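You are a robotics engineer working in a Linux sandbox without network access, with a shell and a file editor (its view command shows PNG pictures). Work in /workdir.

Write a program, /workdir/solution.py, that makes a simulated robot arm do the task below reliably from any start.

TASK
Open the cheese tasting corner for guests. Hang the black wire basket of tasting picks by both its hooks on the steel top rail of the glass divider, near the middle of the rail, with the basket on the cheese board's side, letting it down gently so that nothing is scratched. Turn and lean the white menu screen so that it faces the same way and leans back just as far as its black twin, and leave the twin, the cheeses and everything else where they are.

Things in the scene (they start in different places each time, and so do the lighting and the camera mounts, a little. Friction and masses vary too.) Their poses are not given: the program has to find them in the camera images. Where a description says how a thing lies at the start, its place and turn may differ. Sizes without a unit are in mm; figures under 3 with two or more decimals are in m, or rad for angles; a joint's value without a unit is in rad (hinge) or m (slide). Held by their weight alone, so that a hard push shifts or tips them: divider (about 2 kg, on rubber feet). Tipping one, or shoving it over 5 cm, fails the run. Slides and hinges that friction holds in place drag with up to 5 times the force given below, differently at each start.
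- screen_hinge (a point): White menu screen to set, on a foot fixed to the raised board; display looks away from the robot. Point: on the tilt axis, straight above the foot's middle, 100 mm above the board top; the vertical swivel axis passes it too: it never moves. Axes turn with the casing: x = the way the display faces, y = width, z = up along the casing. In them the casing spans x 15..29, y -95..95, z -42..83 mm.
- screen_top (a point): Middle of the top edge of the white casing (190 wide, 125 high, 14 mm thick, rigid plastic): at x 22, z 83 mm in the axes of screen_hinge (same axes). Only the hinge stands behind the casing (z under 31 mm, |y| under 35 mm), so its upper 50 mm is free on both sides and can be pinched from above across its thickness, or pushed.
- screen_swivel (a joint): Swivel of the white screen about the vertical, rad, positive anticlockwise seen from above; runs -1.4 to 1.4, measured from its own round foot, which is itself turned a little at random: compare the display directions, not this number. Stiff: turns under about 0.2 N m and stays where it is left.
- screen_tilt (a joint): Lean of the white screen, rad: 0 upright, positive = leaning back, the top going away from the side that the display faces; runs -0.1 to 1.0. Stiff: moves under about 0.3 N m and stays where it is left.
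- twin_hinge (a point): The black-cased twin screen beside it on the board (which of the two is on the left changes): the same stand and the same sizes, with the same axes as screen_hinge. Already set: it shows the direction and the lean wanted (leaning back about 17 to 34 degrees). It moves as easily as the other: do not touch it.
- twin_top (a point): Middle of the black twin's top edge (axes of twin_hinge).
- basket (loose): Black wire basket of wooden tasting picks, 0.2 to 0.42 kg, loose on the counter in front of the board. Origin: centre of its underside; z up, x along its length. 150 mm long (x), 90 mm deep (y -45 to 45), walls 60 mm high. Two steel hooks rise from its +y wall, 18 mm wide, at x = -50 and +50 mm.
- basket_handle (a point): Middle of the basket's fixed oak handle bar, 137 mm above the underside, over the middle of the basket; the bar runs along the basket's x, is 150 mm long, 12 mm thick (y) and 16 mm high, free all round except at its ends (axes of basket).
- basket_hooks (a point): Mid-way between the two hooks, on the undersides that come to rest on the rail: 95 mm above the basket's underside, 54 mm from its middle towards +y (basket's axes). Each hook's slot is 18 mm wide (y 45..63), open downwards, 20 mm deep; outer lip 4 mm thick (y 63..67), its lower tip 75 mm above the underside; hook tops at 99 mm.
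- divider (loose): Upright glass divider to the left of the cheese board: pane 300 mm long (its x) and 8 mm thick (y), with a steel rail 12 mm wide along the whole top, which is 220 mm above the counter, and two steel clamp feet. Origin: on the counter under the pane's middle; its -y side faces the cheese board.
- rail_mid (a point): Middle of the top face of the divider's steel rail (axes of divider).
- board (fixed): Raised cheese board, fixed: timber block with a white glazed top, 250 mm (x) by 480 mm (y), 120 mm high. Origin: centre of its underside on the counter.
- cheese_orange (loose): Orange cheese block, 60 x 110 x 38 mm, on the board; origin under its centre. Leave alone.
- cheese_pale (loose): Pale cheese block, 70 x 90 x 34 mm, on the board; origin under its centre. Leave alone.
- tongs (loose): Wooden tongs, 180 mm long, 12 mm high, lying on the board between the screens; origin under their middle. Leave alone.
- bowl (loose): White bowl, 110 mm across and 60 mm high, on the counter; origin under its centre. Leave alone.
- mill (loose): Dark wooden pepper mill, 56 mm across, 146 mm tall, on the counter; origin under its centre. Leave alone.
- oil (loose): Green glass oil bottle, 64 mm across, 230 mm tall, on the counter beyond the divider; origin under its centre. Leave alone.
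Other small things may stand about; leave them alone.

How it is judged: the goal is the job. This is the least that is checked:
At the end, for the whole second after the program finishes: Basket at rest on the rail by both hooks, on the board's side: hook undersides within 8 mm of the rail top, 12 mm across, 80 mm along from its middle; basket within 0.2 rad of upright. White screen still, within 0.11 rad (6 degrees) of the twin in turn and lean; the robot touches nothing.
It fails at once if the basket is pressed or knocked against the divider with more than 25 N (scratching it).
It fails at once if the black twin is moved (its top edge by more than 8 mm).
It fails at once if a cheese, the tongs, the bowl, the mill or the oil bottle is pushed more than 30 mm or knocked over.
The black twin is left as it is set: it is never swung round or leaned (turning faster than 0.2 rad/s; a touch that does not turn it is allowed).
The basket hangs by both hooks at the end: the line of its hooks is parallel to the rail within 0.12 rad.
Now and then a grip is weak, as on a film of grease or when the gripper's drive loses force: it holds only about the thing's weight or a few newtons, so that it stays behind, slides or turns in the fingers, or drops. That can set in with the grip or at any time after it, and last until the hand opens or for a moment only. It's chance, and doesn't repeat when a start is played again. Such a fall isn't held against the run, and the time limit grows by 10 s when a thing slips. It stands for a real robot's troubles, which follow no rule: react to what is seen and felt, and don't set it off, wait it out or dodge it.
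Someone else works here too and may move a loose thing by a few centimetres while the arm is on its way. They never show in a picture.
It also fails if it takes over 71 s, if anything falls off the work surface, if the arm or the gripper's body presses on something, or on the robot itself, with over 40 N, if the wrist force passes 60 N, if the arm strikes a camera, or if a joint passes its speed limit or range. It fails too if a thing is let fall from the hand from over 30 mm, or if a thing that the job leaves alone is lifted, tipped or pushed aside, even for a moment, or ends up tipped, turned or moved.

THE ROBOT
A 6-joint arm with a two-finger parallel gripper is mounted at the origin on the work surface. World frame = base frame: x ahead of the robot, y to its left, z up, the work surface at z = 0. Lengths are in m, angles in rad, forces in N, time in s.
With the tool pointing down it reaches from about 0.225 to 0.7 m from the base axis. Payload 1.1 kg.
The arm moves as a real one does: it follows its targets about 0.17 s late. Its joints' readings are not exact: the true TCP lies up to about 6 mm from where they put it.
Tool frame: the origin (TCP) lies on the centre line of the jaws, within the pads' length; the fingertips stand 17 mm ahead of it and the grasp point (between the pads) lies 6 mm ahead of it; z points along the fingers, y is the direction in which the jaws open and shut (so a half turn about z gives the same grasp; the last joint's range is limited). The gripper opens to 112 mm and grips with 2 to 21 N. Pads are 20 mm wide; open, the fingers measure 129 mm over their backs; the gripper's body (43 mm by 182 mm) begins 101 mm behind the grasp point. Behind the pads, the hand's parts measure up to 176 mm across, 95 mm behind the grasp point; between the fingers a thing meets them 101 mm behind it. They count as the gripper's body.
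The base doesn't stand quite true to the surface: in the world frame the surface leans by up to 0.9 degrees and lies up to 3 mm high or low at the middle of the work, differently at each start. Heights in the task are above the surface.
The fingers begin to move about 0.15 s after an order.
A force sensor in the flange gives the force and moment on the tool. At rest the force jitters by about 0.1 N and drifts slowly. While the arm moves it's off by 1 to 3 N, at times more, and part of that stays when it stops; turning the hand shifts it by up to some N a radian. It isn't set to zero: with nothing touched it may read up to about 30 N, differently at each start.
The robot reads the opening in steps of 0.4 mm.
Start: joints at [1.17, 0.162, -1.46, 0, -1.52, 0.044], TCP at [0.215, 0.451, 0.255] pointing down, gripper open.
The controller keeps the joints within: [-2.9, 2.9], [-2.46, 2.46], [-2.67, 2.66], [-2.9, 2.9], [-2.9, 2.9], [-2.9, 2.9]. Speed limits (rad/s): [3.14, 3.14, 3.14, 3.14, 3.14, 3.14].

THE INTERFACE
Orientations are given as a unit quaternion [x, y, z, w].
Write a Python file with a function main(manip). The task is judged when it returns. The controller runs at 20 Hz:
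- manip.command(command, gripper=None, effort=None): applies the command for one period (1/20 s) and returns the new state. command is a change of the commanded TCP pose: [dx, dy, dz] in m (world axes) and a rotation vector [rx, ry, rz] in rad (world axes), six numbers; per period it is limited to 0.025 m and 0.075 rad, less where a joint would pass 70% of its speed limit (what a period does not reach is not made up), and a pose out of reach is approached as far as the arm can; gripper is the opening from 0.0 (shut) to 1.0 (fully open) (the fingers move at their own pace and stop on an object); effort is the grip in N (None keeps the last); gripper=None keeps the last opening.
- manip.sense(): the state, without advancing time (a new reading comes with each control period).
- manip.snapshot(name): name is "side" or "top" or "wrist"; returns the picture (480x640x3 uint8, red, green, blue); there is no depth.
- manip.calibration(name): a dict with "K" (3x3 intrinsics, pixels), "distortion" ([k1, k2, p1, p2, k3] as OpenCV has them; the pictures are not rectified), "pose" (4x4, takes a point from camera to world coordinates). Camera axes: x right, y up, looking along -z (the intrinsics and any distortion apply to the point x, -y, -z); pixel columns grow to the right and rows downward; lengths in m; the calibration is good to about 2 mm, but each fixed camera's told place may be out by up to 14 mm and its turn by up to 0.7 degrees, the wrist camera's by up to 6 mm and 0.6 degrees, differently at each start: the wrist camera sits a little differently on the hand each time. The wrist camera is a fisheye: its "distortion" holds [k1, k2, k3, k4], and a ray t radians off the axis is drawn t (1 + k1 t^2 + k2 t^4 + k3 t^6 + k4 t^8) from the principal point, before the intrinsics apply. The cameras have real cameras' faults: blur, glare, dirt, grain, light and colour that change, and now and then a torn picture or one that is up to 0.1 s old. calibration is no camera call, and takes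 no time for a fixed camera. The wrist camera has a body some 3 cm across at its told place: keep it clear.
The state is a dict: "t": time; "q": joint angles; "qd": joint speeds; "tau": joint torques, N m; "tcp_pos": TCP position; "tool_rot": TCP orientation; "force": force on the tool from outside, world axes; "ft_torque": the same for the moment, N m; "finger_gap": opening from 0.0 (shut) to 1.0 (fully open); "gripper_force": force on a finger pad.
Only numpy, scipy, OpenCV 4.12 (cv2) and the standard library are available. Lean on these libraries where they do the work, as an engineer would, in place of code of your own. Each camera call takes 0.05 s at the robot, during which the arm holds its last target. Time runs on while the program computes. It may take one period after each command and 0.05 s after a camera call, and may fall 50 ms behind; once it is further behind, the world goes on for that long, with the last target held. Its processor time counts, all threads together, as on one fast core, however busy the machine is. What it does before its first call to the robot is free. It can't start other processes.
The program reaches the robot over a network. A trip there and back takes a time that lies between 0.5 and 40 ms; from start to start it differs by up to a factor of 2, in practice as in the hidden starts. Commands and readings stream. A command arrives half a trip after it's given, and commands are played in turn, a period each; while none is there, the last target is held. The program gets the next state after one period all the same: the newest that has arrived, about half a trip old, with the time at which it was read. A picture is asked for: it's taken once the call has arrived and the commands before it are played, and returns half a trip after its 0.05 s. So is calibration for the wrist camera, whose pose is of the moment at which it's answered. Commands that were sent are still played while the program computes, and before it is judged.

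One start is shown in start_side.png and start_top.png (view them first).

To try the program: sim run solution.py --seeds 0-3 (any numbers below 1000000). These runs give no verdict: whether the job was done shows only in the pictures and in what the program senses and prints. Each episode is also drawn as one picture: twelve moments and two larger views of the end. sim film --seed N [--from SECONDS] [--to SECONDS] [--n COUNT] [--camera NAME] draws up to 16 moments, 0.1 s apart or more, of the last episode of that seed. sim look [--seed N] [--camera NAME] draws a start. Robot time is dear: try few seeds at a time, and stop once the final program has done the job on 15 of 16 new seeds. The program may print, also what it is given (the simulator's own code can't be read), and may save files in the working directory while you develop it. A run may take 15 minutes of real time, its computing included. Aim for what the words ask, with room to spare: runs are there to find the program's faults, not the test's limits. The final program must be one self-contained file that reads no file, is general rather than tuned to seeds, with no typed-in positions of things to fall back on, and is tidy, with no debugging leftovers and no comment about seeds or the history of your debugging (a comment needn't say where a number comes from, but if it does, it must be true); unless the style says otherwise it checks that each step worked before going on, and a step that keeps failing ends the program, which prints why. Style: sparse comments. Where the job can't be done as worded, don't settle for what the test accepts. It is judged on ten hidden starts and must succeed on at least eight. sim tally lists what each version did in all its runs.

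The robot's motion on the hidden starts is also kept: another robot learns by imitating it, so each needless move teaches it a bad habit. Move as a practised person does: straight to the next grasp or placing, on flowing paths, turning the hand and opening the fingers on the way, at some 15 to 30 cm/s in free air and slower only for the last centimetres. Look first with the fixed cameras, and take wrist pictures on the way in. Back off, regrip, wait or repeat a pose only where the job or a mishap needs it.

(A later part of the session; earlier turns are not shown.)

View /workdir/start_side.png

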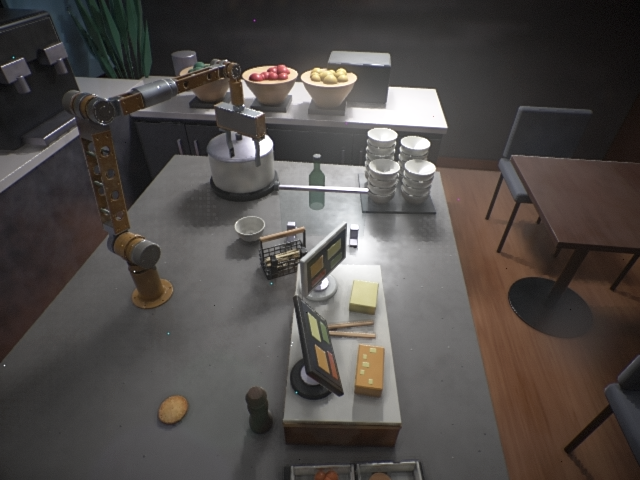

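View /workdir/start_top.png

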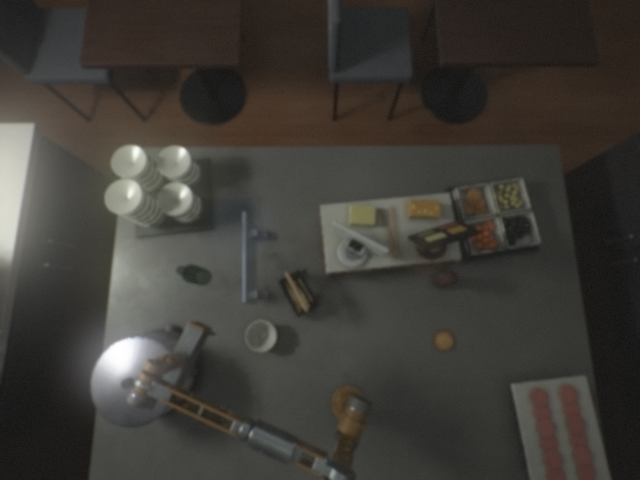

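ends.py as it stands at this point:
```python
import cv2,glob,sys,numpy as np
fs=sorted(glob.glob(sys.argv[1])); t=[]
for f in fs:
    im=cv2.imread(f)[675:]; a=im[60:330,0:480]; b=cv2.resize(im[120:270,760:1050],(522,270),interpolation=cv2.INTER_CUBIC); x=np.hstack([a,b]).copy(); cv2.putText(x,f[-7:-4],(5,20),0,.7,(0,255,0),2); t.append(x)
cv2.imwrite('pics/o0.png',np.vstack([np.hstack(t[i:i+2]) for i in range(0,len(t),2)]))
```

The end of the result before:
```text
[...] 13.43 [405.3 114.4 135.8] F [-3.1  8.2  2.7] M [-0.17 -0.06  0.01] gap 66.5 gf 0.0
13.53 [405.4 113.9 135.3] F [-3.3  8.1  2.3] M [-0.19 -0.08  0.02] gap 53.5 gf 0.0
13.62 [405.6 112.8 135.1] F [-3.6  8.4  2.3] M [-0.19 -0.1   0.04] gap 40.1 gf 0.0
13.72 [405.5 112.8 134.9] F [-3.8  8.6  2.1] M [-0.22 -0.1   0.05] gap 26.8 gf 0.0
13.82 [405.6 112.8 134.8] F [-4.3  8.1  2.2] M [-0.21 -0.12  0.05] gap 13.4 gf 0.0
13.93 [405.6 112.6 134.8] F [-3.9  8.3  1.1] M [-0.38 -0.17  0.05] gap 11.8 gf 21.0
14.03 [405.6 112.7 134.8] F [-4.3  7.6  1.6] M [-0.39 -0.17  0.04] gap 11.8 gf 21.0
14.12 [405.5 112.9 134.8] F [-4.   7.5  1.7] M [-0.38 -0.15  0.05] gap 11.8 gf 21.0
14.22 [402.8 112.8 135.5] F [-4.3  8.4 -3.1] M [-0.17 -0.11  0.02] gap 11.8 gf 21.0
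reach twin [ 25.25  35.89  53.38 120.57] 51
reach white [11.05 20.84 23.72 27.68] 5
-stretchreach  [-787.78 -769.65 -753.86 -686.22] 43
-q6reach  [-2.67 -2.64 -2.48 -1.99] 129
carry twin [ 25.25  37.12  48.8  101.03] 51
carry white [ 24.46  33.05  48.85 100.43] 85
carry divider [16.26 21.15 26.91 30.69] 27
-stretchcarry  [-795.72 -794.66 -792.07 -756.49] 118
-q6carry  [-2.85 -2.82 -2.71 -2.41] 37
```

```bash
cd /workdir; sim run solution.py --seeds 300-307 | grep -v drawn;  sim run solution.py --seeds 308-315 | grep -v drawn; sim tally | tail -4; python3 ends.py 'pics/film_*_30[0-7].png'; cp pics/o0.png pics/o1.png; mkdir -p e; for s in 308 309 310 311 312 313 314 315; do cp pics/film_*_$s.png e/; done; python3 ends.py 'e/*.png'
```

View /workdir/pics/o1.png

View /workdir/pics/o0.png

```text
seed 300: ran (20.17 s, 1.57 s of it while the program computed)
  peaks (forces smoothed over 0.04 s; joint_speed as a share of its limit): {'wrist_N': 8.28, 'joint_speed': 0.42}; upsets: ['basket was moved 15 mm at 10.9 s']
  printed:
      9.2 s  screen against its twin: turn -0.001, lean -0.003 rad
     18.9 s  basket hangs: hooks +3 along, -3 across, -1 mm over the rail's middle; lean 0.06, -0.00, turn -0.00 rad
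    Done.
seed 301: ran (20.21 s, 0.97 s of it while the program computed)
  peaks (forces smoothed over 0.04 s; joint_speed as a share of its limit): {'wrist_N': 9.28, 'joint_speed': 0.38}; upsets: ['basket was moved 23 mm at 10.2 s']
  printed:
      9.0 s  screen against its twin: turn +0.002, lean -0.003 rad
     18.9 s  basket hangs: hooks +1 along, -3 across, +2 mm over the rail's middle; lean 0.08, 0.00, turn 0.01 rad
    Done.
seed 302: ran (22.21 s, 0.89 s of it while the program computed)
  peaks (forces smoothed over 0.04 s; joint_speed as a share of its limit): {'wrist_N': 12.51, 'joint_speed': 0.54}; upsets: ['basket was moved 35 mm at 12.2 s']
  printed:
     10.9 s  screen against its twin: turn -0.010, lean +0.012 rad
     20.9 s  basket hangs: hooks +0 along, -3 across, +0 mm over the rail's middle; lean 0.08, -0.00, turn 0.00 rad
    Done.
seed 303: ran (20.21 s, 1.75 s of it while the program computed)
  peaks (forces smoothed over 0.04 s; joint_speed as a share of its limit): {'wrist_N': 5.21, 'joint_speed': 0.57}
  printed:
      9.8 s  screen against its twin: turn -0.018, lean -0.020 rad
     18.9 s  basket hangs: hooks +1 along, -3 across, -1 mm over the rail's middle; lean 0.06, -0.01, turn 0.00 rad
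    Done.
seed 304: ran (21.81 s, 1.74 s of it while the program computed)
  peaks (forces smoothed over 0.04 s; joint_speed as a share of its limit): {'wrist_N': 8.29, 'joint_speed': 0.26}
  printed:
     11.9 s  screen against its twin: turn +0.002, lean -0.022 rad
     20.5 s  basket hangs: hooks +0 along, -4 across, -0 mm over the rail's middle; lean 0.08, 0.00, turn 0.01 rad
    Done.
seed 305: ran (19.3 s, 0.73 s of it while the program computed)
  peaks (forces smoothed over 0.04 s; joint_speed as a share of its limit): {'wrist_N': 4.39, 'joint_speed': 0.34}; upsets: ['basket was moved 32 mm at 10.2 s']
  printed:
      9.0 s  screen against its twin: turn -0.020, lean +0.033 rad
     18.0 s  basket hangs: hooks +1 along, -3 across, +1 mm over the rail's middle; lean 0.07, -0.01, turn -0.00 rad
    Done.
seed 306: ran (24.81 s, 1.25 s of it while the program computed)
  peaks (forces smoothed over 0.04 s; joint_speed as a share of its limit): {'wrist_N': 11.35, 'joint_speed': 0.31}; upsets: ['basket was moved 31 mm at 11.2 s']
  printed:
      9.8 s  screen against its twin: turn -0.041, lean +0.035 rad
     13.7 s  the basket is not in the hand: looking for it
     23.5 s  basket hangs: hooks +2 along, -3 across, +1 mm over the rail's middle; lean 0.06, 0.00, turn -0.00 rad
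    Done.
seed 307: ran (22.07 s, 0.83 s of it while the program computed)
  peaks (forces smoothed over 0.04 s; joint_speed as a share of its limit): {'wrist_N': 8.56, 'joint_speed': 0.51}
  printed:
     10.9 s  screen against its twin: turn -0.033, lean -0.021 rad
     20.8 s  basket hangs: hooks +0 along, -4 across, +1 mm over the rail's middle; lean 0.08, 0.01, turn 0.01 rad
    Done.
8 run
seed 308: ran (22.78 s, 0.82 s of it while the program computed)
  peaks (forces smoothed over 0.04 s; joint_speed as a share of its limit): {'wrist_N': 8.78, 'joint_speed': 0.46}; upsets: ['basket was moved 21 mm at 11.8 s']
  printed:
     10.2 s  screen against its twin: turn -0.032, lean -0.014 rad
     21.5 s  basket hangs: hooks +3 along, -4 across, +1 mm over the rail's middle; lean 0.08, 0.00, turn 0.00 rad
    Done.
seed 309: ran (21.32 s, 1.16 s of it while the program computed)
  peaks (forces smoothed over 0.04 s; joint_speed as a share of its limit): {'wrist_N': 10.39, 'joint_speed': 0.36}
  printed:
     11.4 s  screen against its twin: turn -0.005, lean -0.010 rad
     20.0 s  basket hangs: hooks +2 along, -4 across, -1 mm over the rail's middle; lean 0.07, -0.00, turn 0.00 rad
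    Done.
seed 310: ran (22.94 s, 1.04 s of it while the program computed)
  peaks (forces smoothed over 0.04 s; joint_speed as a share of its limit): {'wrist_N': 7.76, 'joint_speed': 0.45}
  printed:
     10.7 s  screen against its twin: turn +0.027, lean -0.003 rad
     21.6 s  basket hangs: hooks +1 along, -3 across, -2 mm over the rail's middle; lean 0.08, 0.01, turn 0.00 rad
    Done.
seed 311: ran (23.32 s, 0.93 s of it while the program computed)
  peaks (forces smoothed over 0.04 s; joint_speed as a share of its limit): {'wrist_N': 7.86, 'joint_speed': 0.48}
  printed:
     12.5 s  screen against its twin: turn +0.017, lean +0.032 rad
     22.0 s  basket hangs: hooks +3 along, -2 across, -3 mm over the rail's middle; lean 0.06, -0.01, turn -0.00 rad
    Done.
seed 312: ran (19.88 s, 1.06 s of it while the program computed)
  peaks (forces smoothed over 0.04 s; joint_speed as a share of its limit): {'wrist_N': 7.36, 'joint_speed': 0.35}; upsets: ['basket was moved 31 mm at 10.8 s']
  printed:
      9.0 s  screen against its twin: turn -0.015, lean -0.017 rad
     18.6 s  basket hangs: hooks +2 along, -3 across, -0 mm over the rail's middle; lean 0.06, -0.01, turn -0.00 rad
    Done.
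seed 313: ran (19.76 s, 0.86 s of it while the program computed)
  peaks (forces smoothed over 0.04 s; joint_speed as a share of its limit): {'wrist_N': 6.01, 'joint_speed': 0.24}; upsets: ['basket was moved 16 mm at 9.9 s']
  printed:
      8.4 s  screen against its twin: turn -0.014, lean -0.009 rad
     18.4 s  basket hangs: hooks -0 along, -4 across, +1 mm over the rail's middle; lean 0.07, 0.00, turn 0.01 rad
    Done.
seed 314: ran (21.77 s, 0.67 s of it while the program computed)
  peaks (forces smoothed over 0.04 s; joint_speed as a share of its limit): {'wrist_N': 9.82, 'joint_speed': 0.43}; upsets: ['basket was moved 18 mm at 12.6 s']
  printed:
     10.9 s  screen against its twin: turn -0.017, lean +0.026 rad
     20.5 s  basket hangs: hooks -0 along, -3 across, +1 mm over the rail's middle; lean 0.07, -0.00, turn -0.00 rad
    Done.
seed 315: ran (21.11 s, 0.78 s of it while the program computed)
  peaks (forces smoothed over 0.04 s; joint_speed as a share of its limit): {'wrist_N': 11.27, 'joint_speed': 0.51}
  printed:
     11.3 s  screen against its twin: turn -0.007, lean +0.026 rad
     19.8 s  basket hangs: hooks +1 along, -4 across, +1 mm over the rail's middle; lean 0.07, -0.01, turn 0.00 rad
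    Done.
8 run
version 11, solution.py: 8 runs, on seeds 200-207; peak wrist force 12 N, highest fall 0 mm, largest shift of a thing to be left alone 0 mm
version 12, dev.py: 1 runs, on seeds 203; peak wrist force 12 N, highest fall 0 mm, largest shift of a thing to be left alone 0 mm
version 13, dev.py: 1 runs, on seeds 203; peak wrist force 12 N, highest fall 0 mm, largest shift of a thing to be left alone 0 mm
version 14, solution.py as it stands: 16 runs, on seeds 300-315; peak wrist force 12 N, highest fall 0 mm, largest shift of a thing to be left alone 0 mm
```

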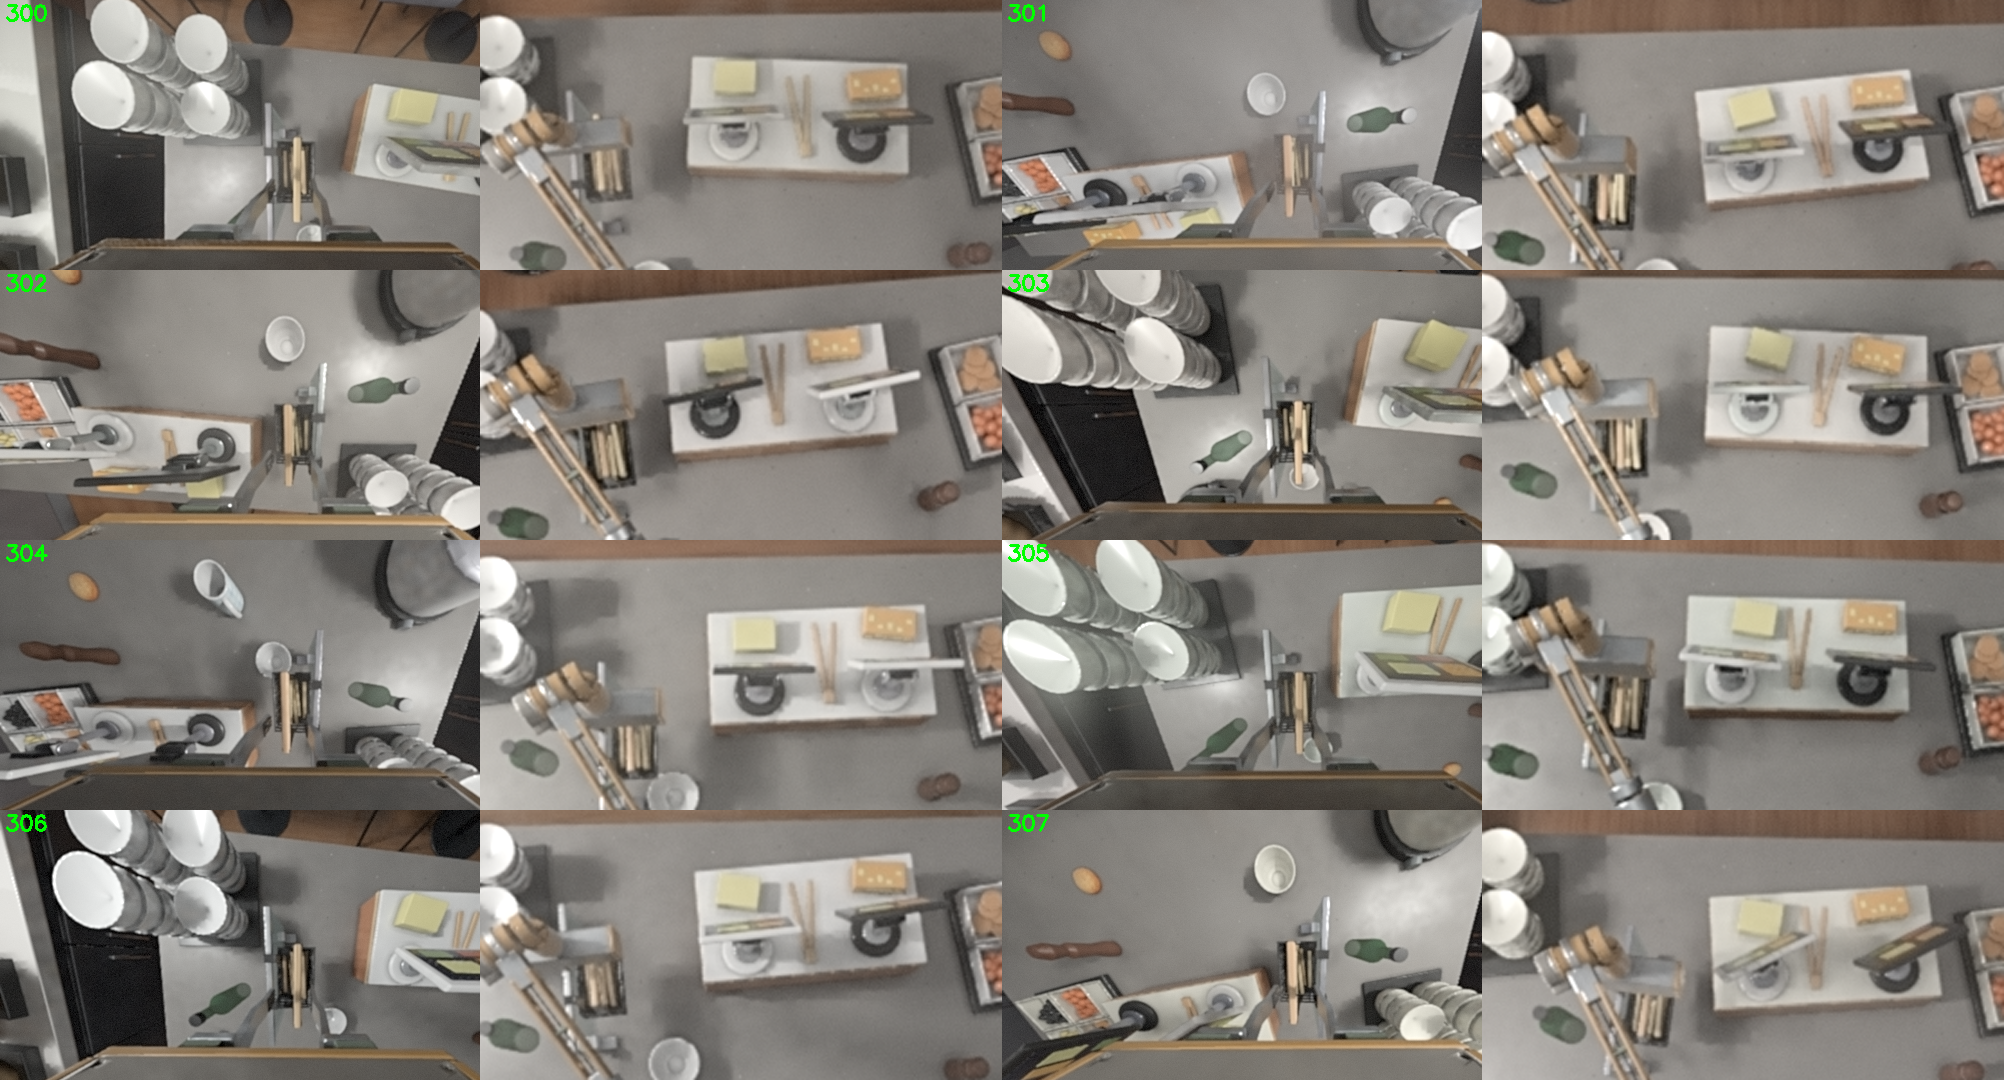

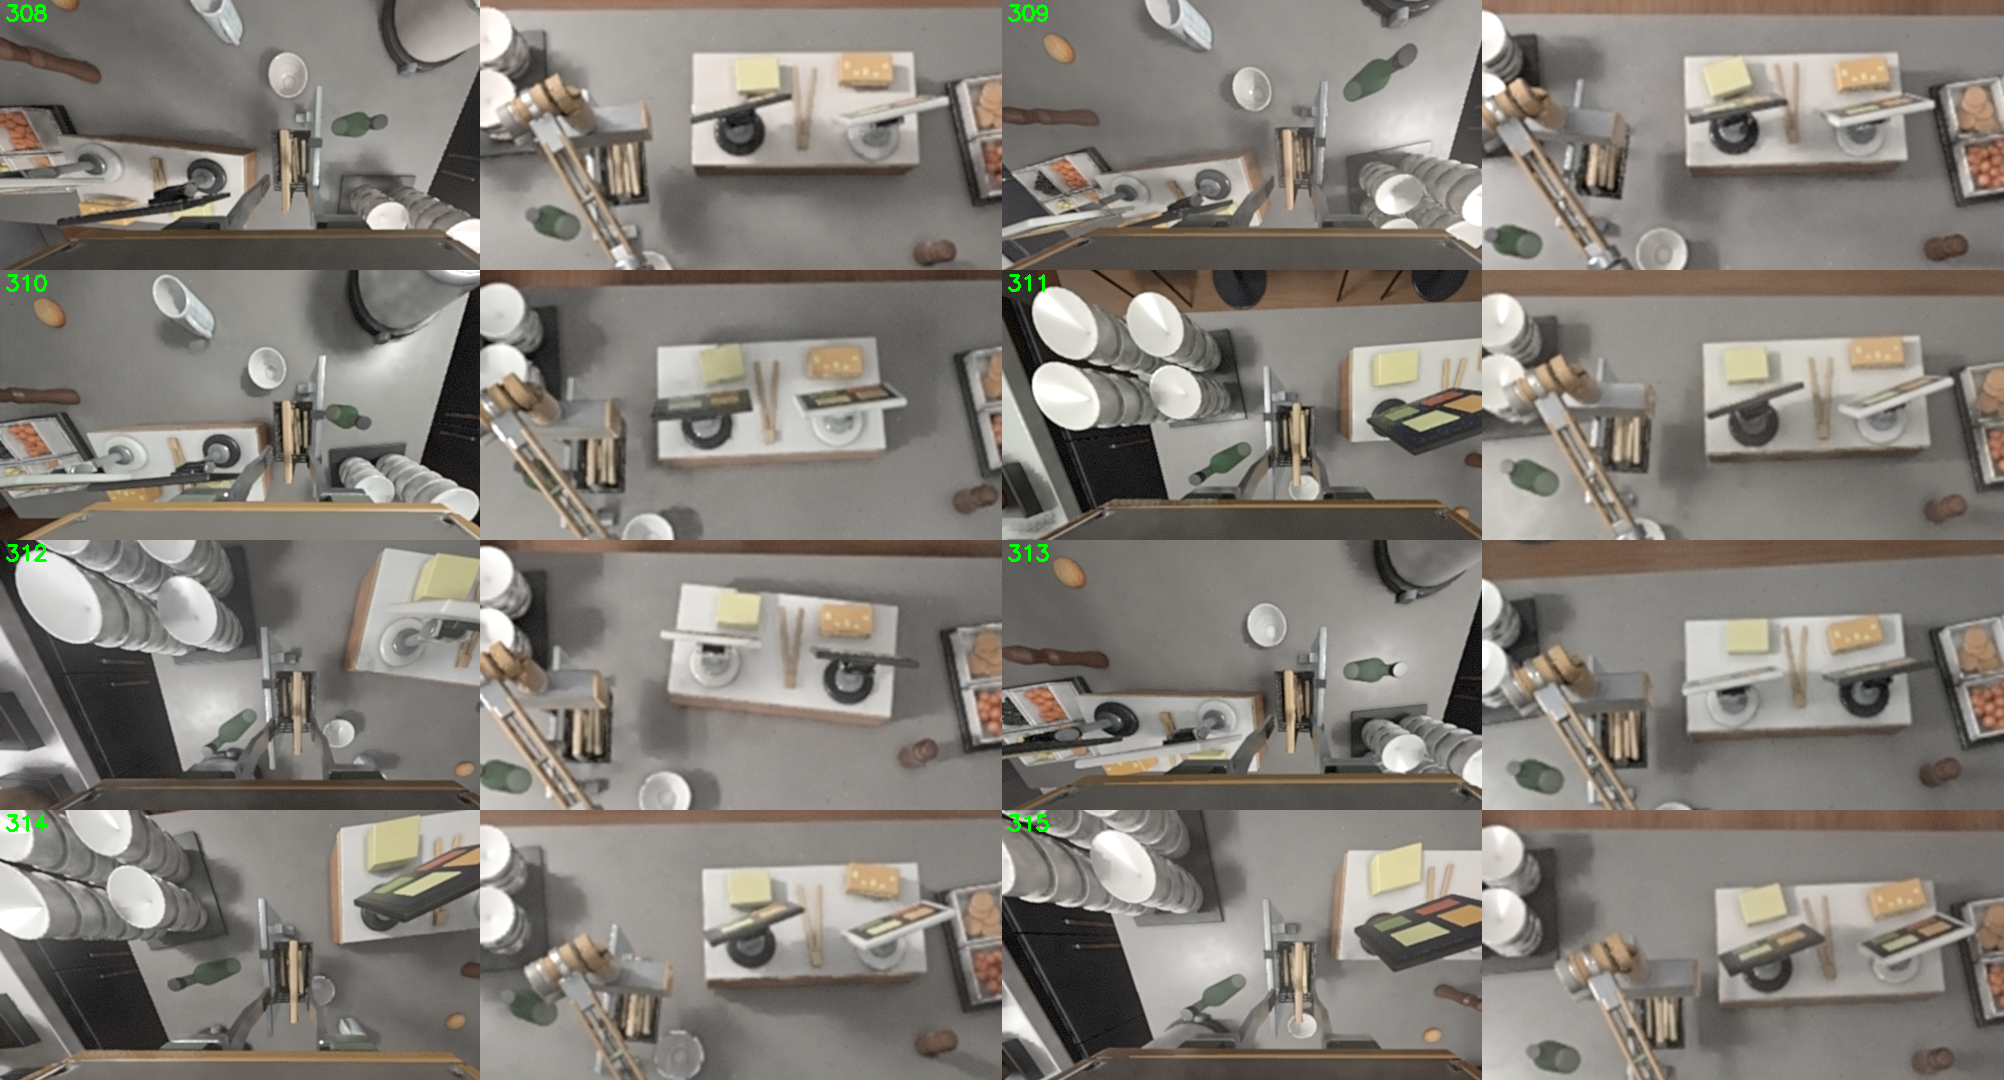

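```bash
cd /workdir; sim film --seed 306 --from 11.8 --to 14.0 --n 12 --camera wrist; sim tally | head -12; grep -nE "seed|DBG|pickle|open\(|shares" solution.py; awk 'length>120' solution.py | wc -l; wc -l solution.py; python3 -c "
import cv2,glob
im=cv2.imread(sorted(glob.glob('pics/part_*_306.png'))[-1]); import numpy as np
t=[cv2.resize(im[r*225+70:r*225+160,c*300+100:c*300+190],(360,360),interpolation=cv2.INTER_CUBIC) for r in range(3) for c in range(4)]
cv2.imwrite('pics/o0.png',np.vstack([np.hstack(t[i:i+4]) for i in (0,4,8)]))"
```

View /workdir/pics/o0.png

```text
picture: /workdir/pics/part_2_306.png
versions 1-2: 9 runs
version 3, dev.py: 1 runs, on seeds 3; peak wrist force 8 N, highest fall 0 mm, largest shift of a thing to be left alone 0 mm
version 4, dev.py: 4 runs, on seeds 0,2,5,7; peak wrist force 15 N, highest fall 0 mm, largest shift of a thing to be left alone 0 mm
version 5, dev.py: 6 runs, on seeds 10-15; peak wrist force 12 N, highest fall 0 mm, largest shift of a thing to be left alone 0 mm
version 6, dev.py: 4 runs, on seeds 20-23; peak wrist force 10 N, highest fall 145 mm, largest shift of a thing to be left alone 5 mm
version 7, dev.py: 6 runs, on seeds 5,30-34; peak wrist force 13 N, highest fall 0 mm, largest shift of a thing to be left alone 0 mm
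version 8, dev.py: 4 runs, on seeds 40-43; peak wrist force 10 N, highest fall 119 mm, largest shift of a thing to be left alone 9 mm
version 9, solution.py: 8 runs, on seeds 100-107; peak wrist force 16 N, highest fall 0 mm, largest shift of a thing to be left alone 0 mm
version 10, dev.py: 1 runs, on seeds 102; peak wrist force 7 N, highest fall 0 mm, largest shift of a thing to be left alone 0 mm
version 11, solution.py: 8 runs, on seeds 200-207; peak wrist force 12 N, highest fall 0 mm, largest shift of a thing to be left alone 0 mm
version 12, dev.py: 1 runs, on seeds 203; peak wrist force 12 N, highest fall 0 mm, largest shift of a thing to be left alone 0 mm
version 13, dev.py: 1 runs, on seeds 203; peak wrist force 12 N, highest fall 0 mm, largest shift of a thing to be left alone 0 mm
0
1107 solution.py
```

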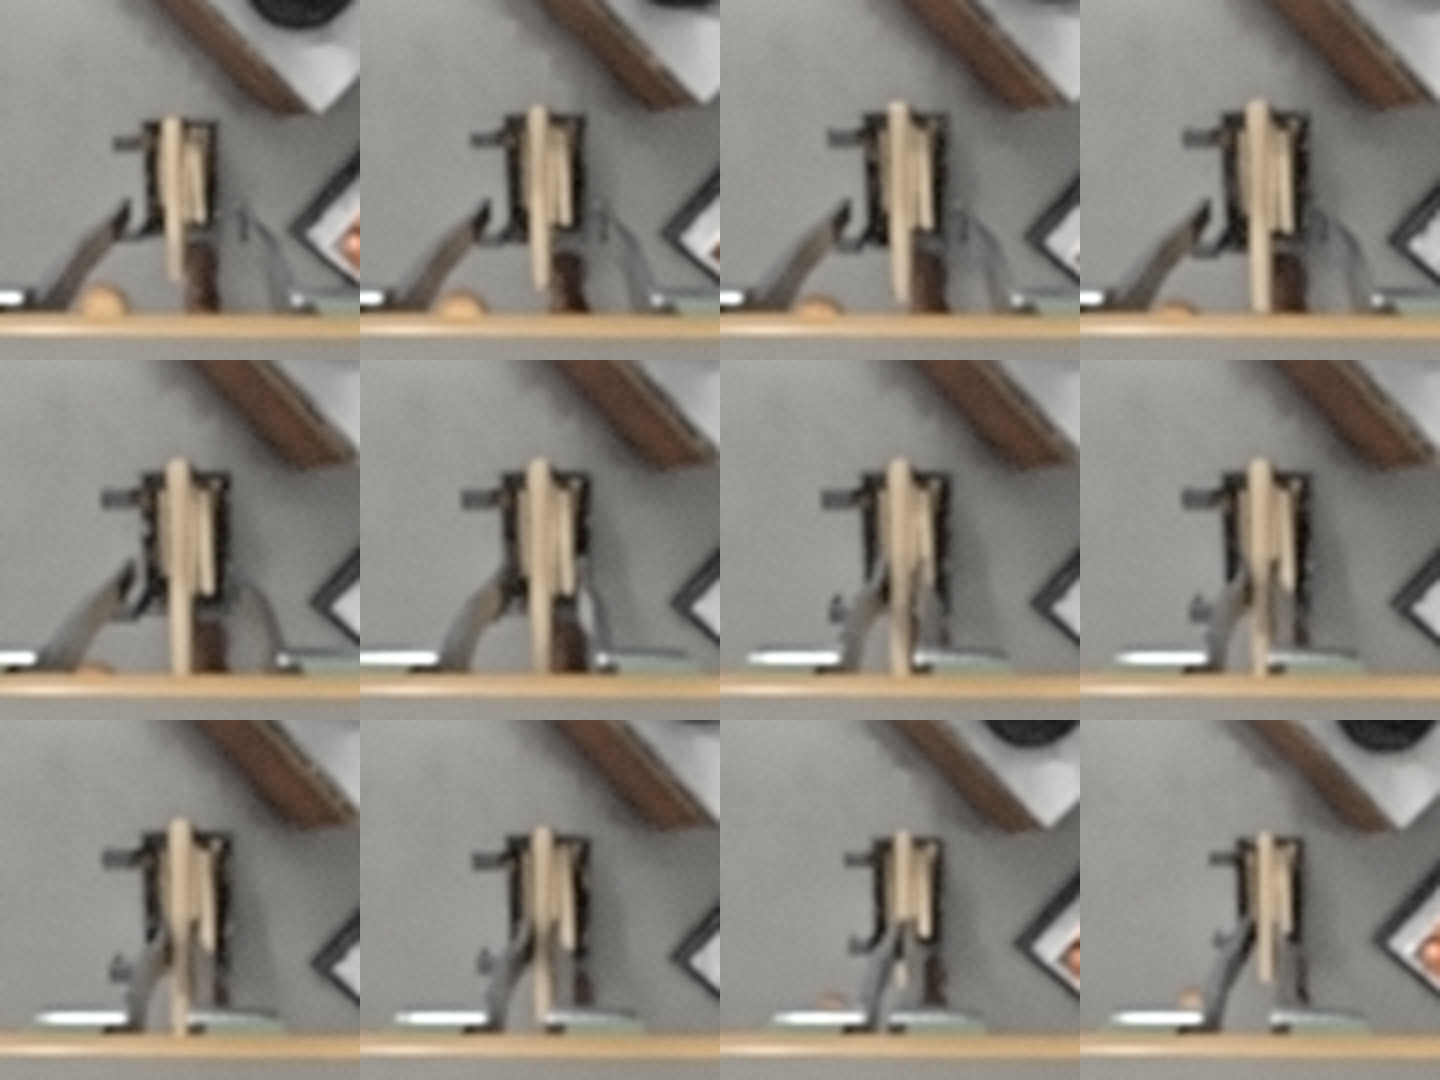

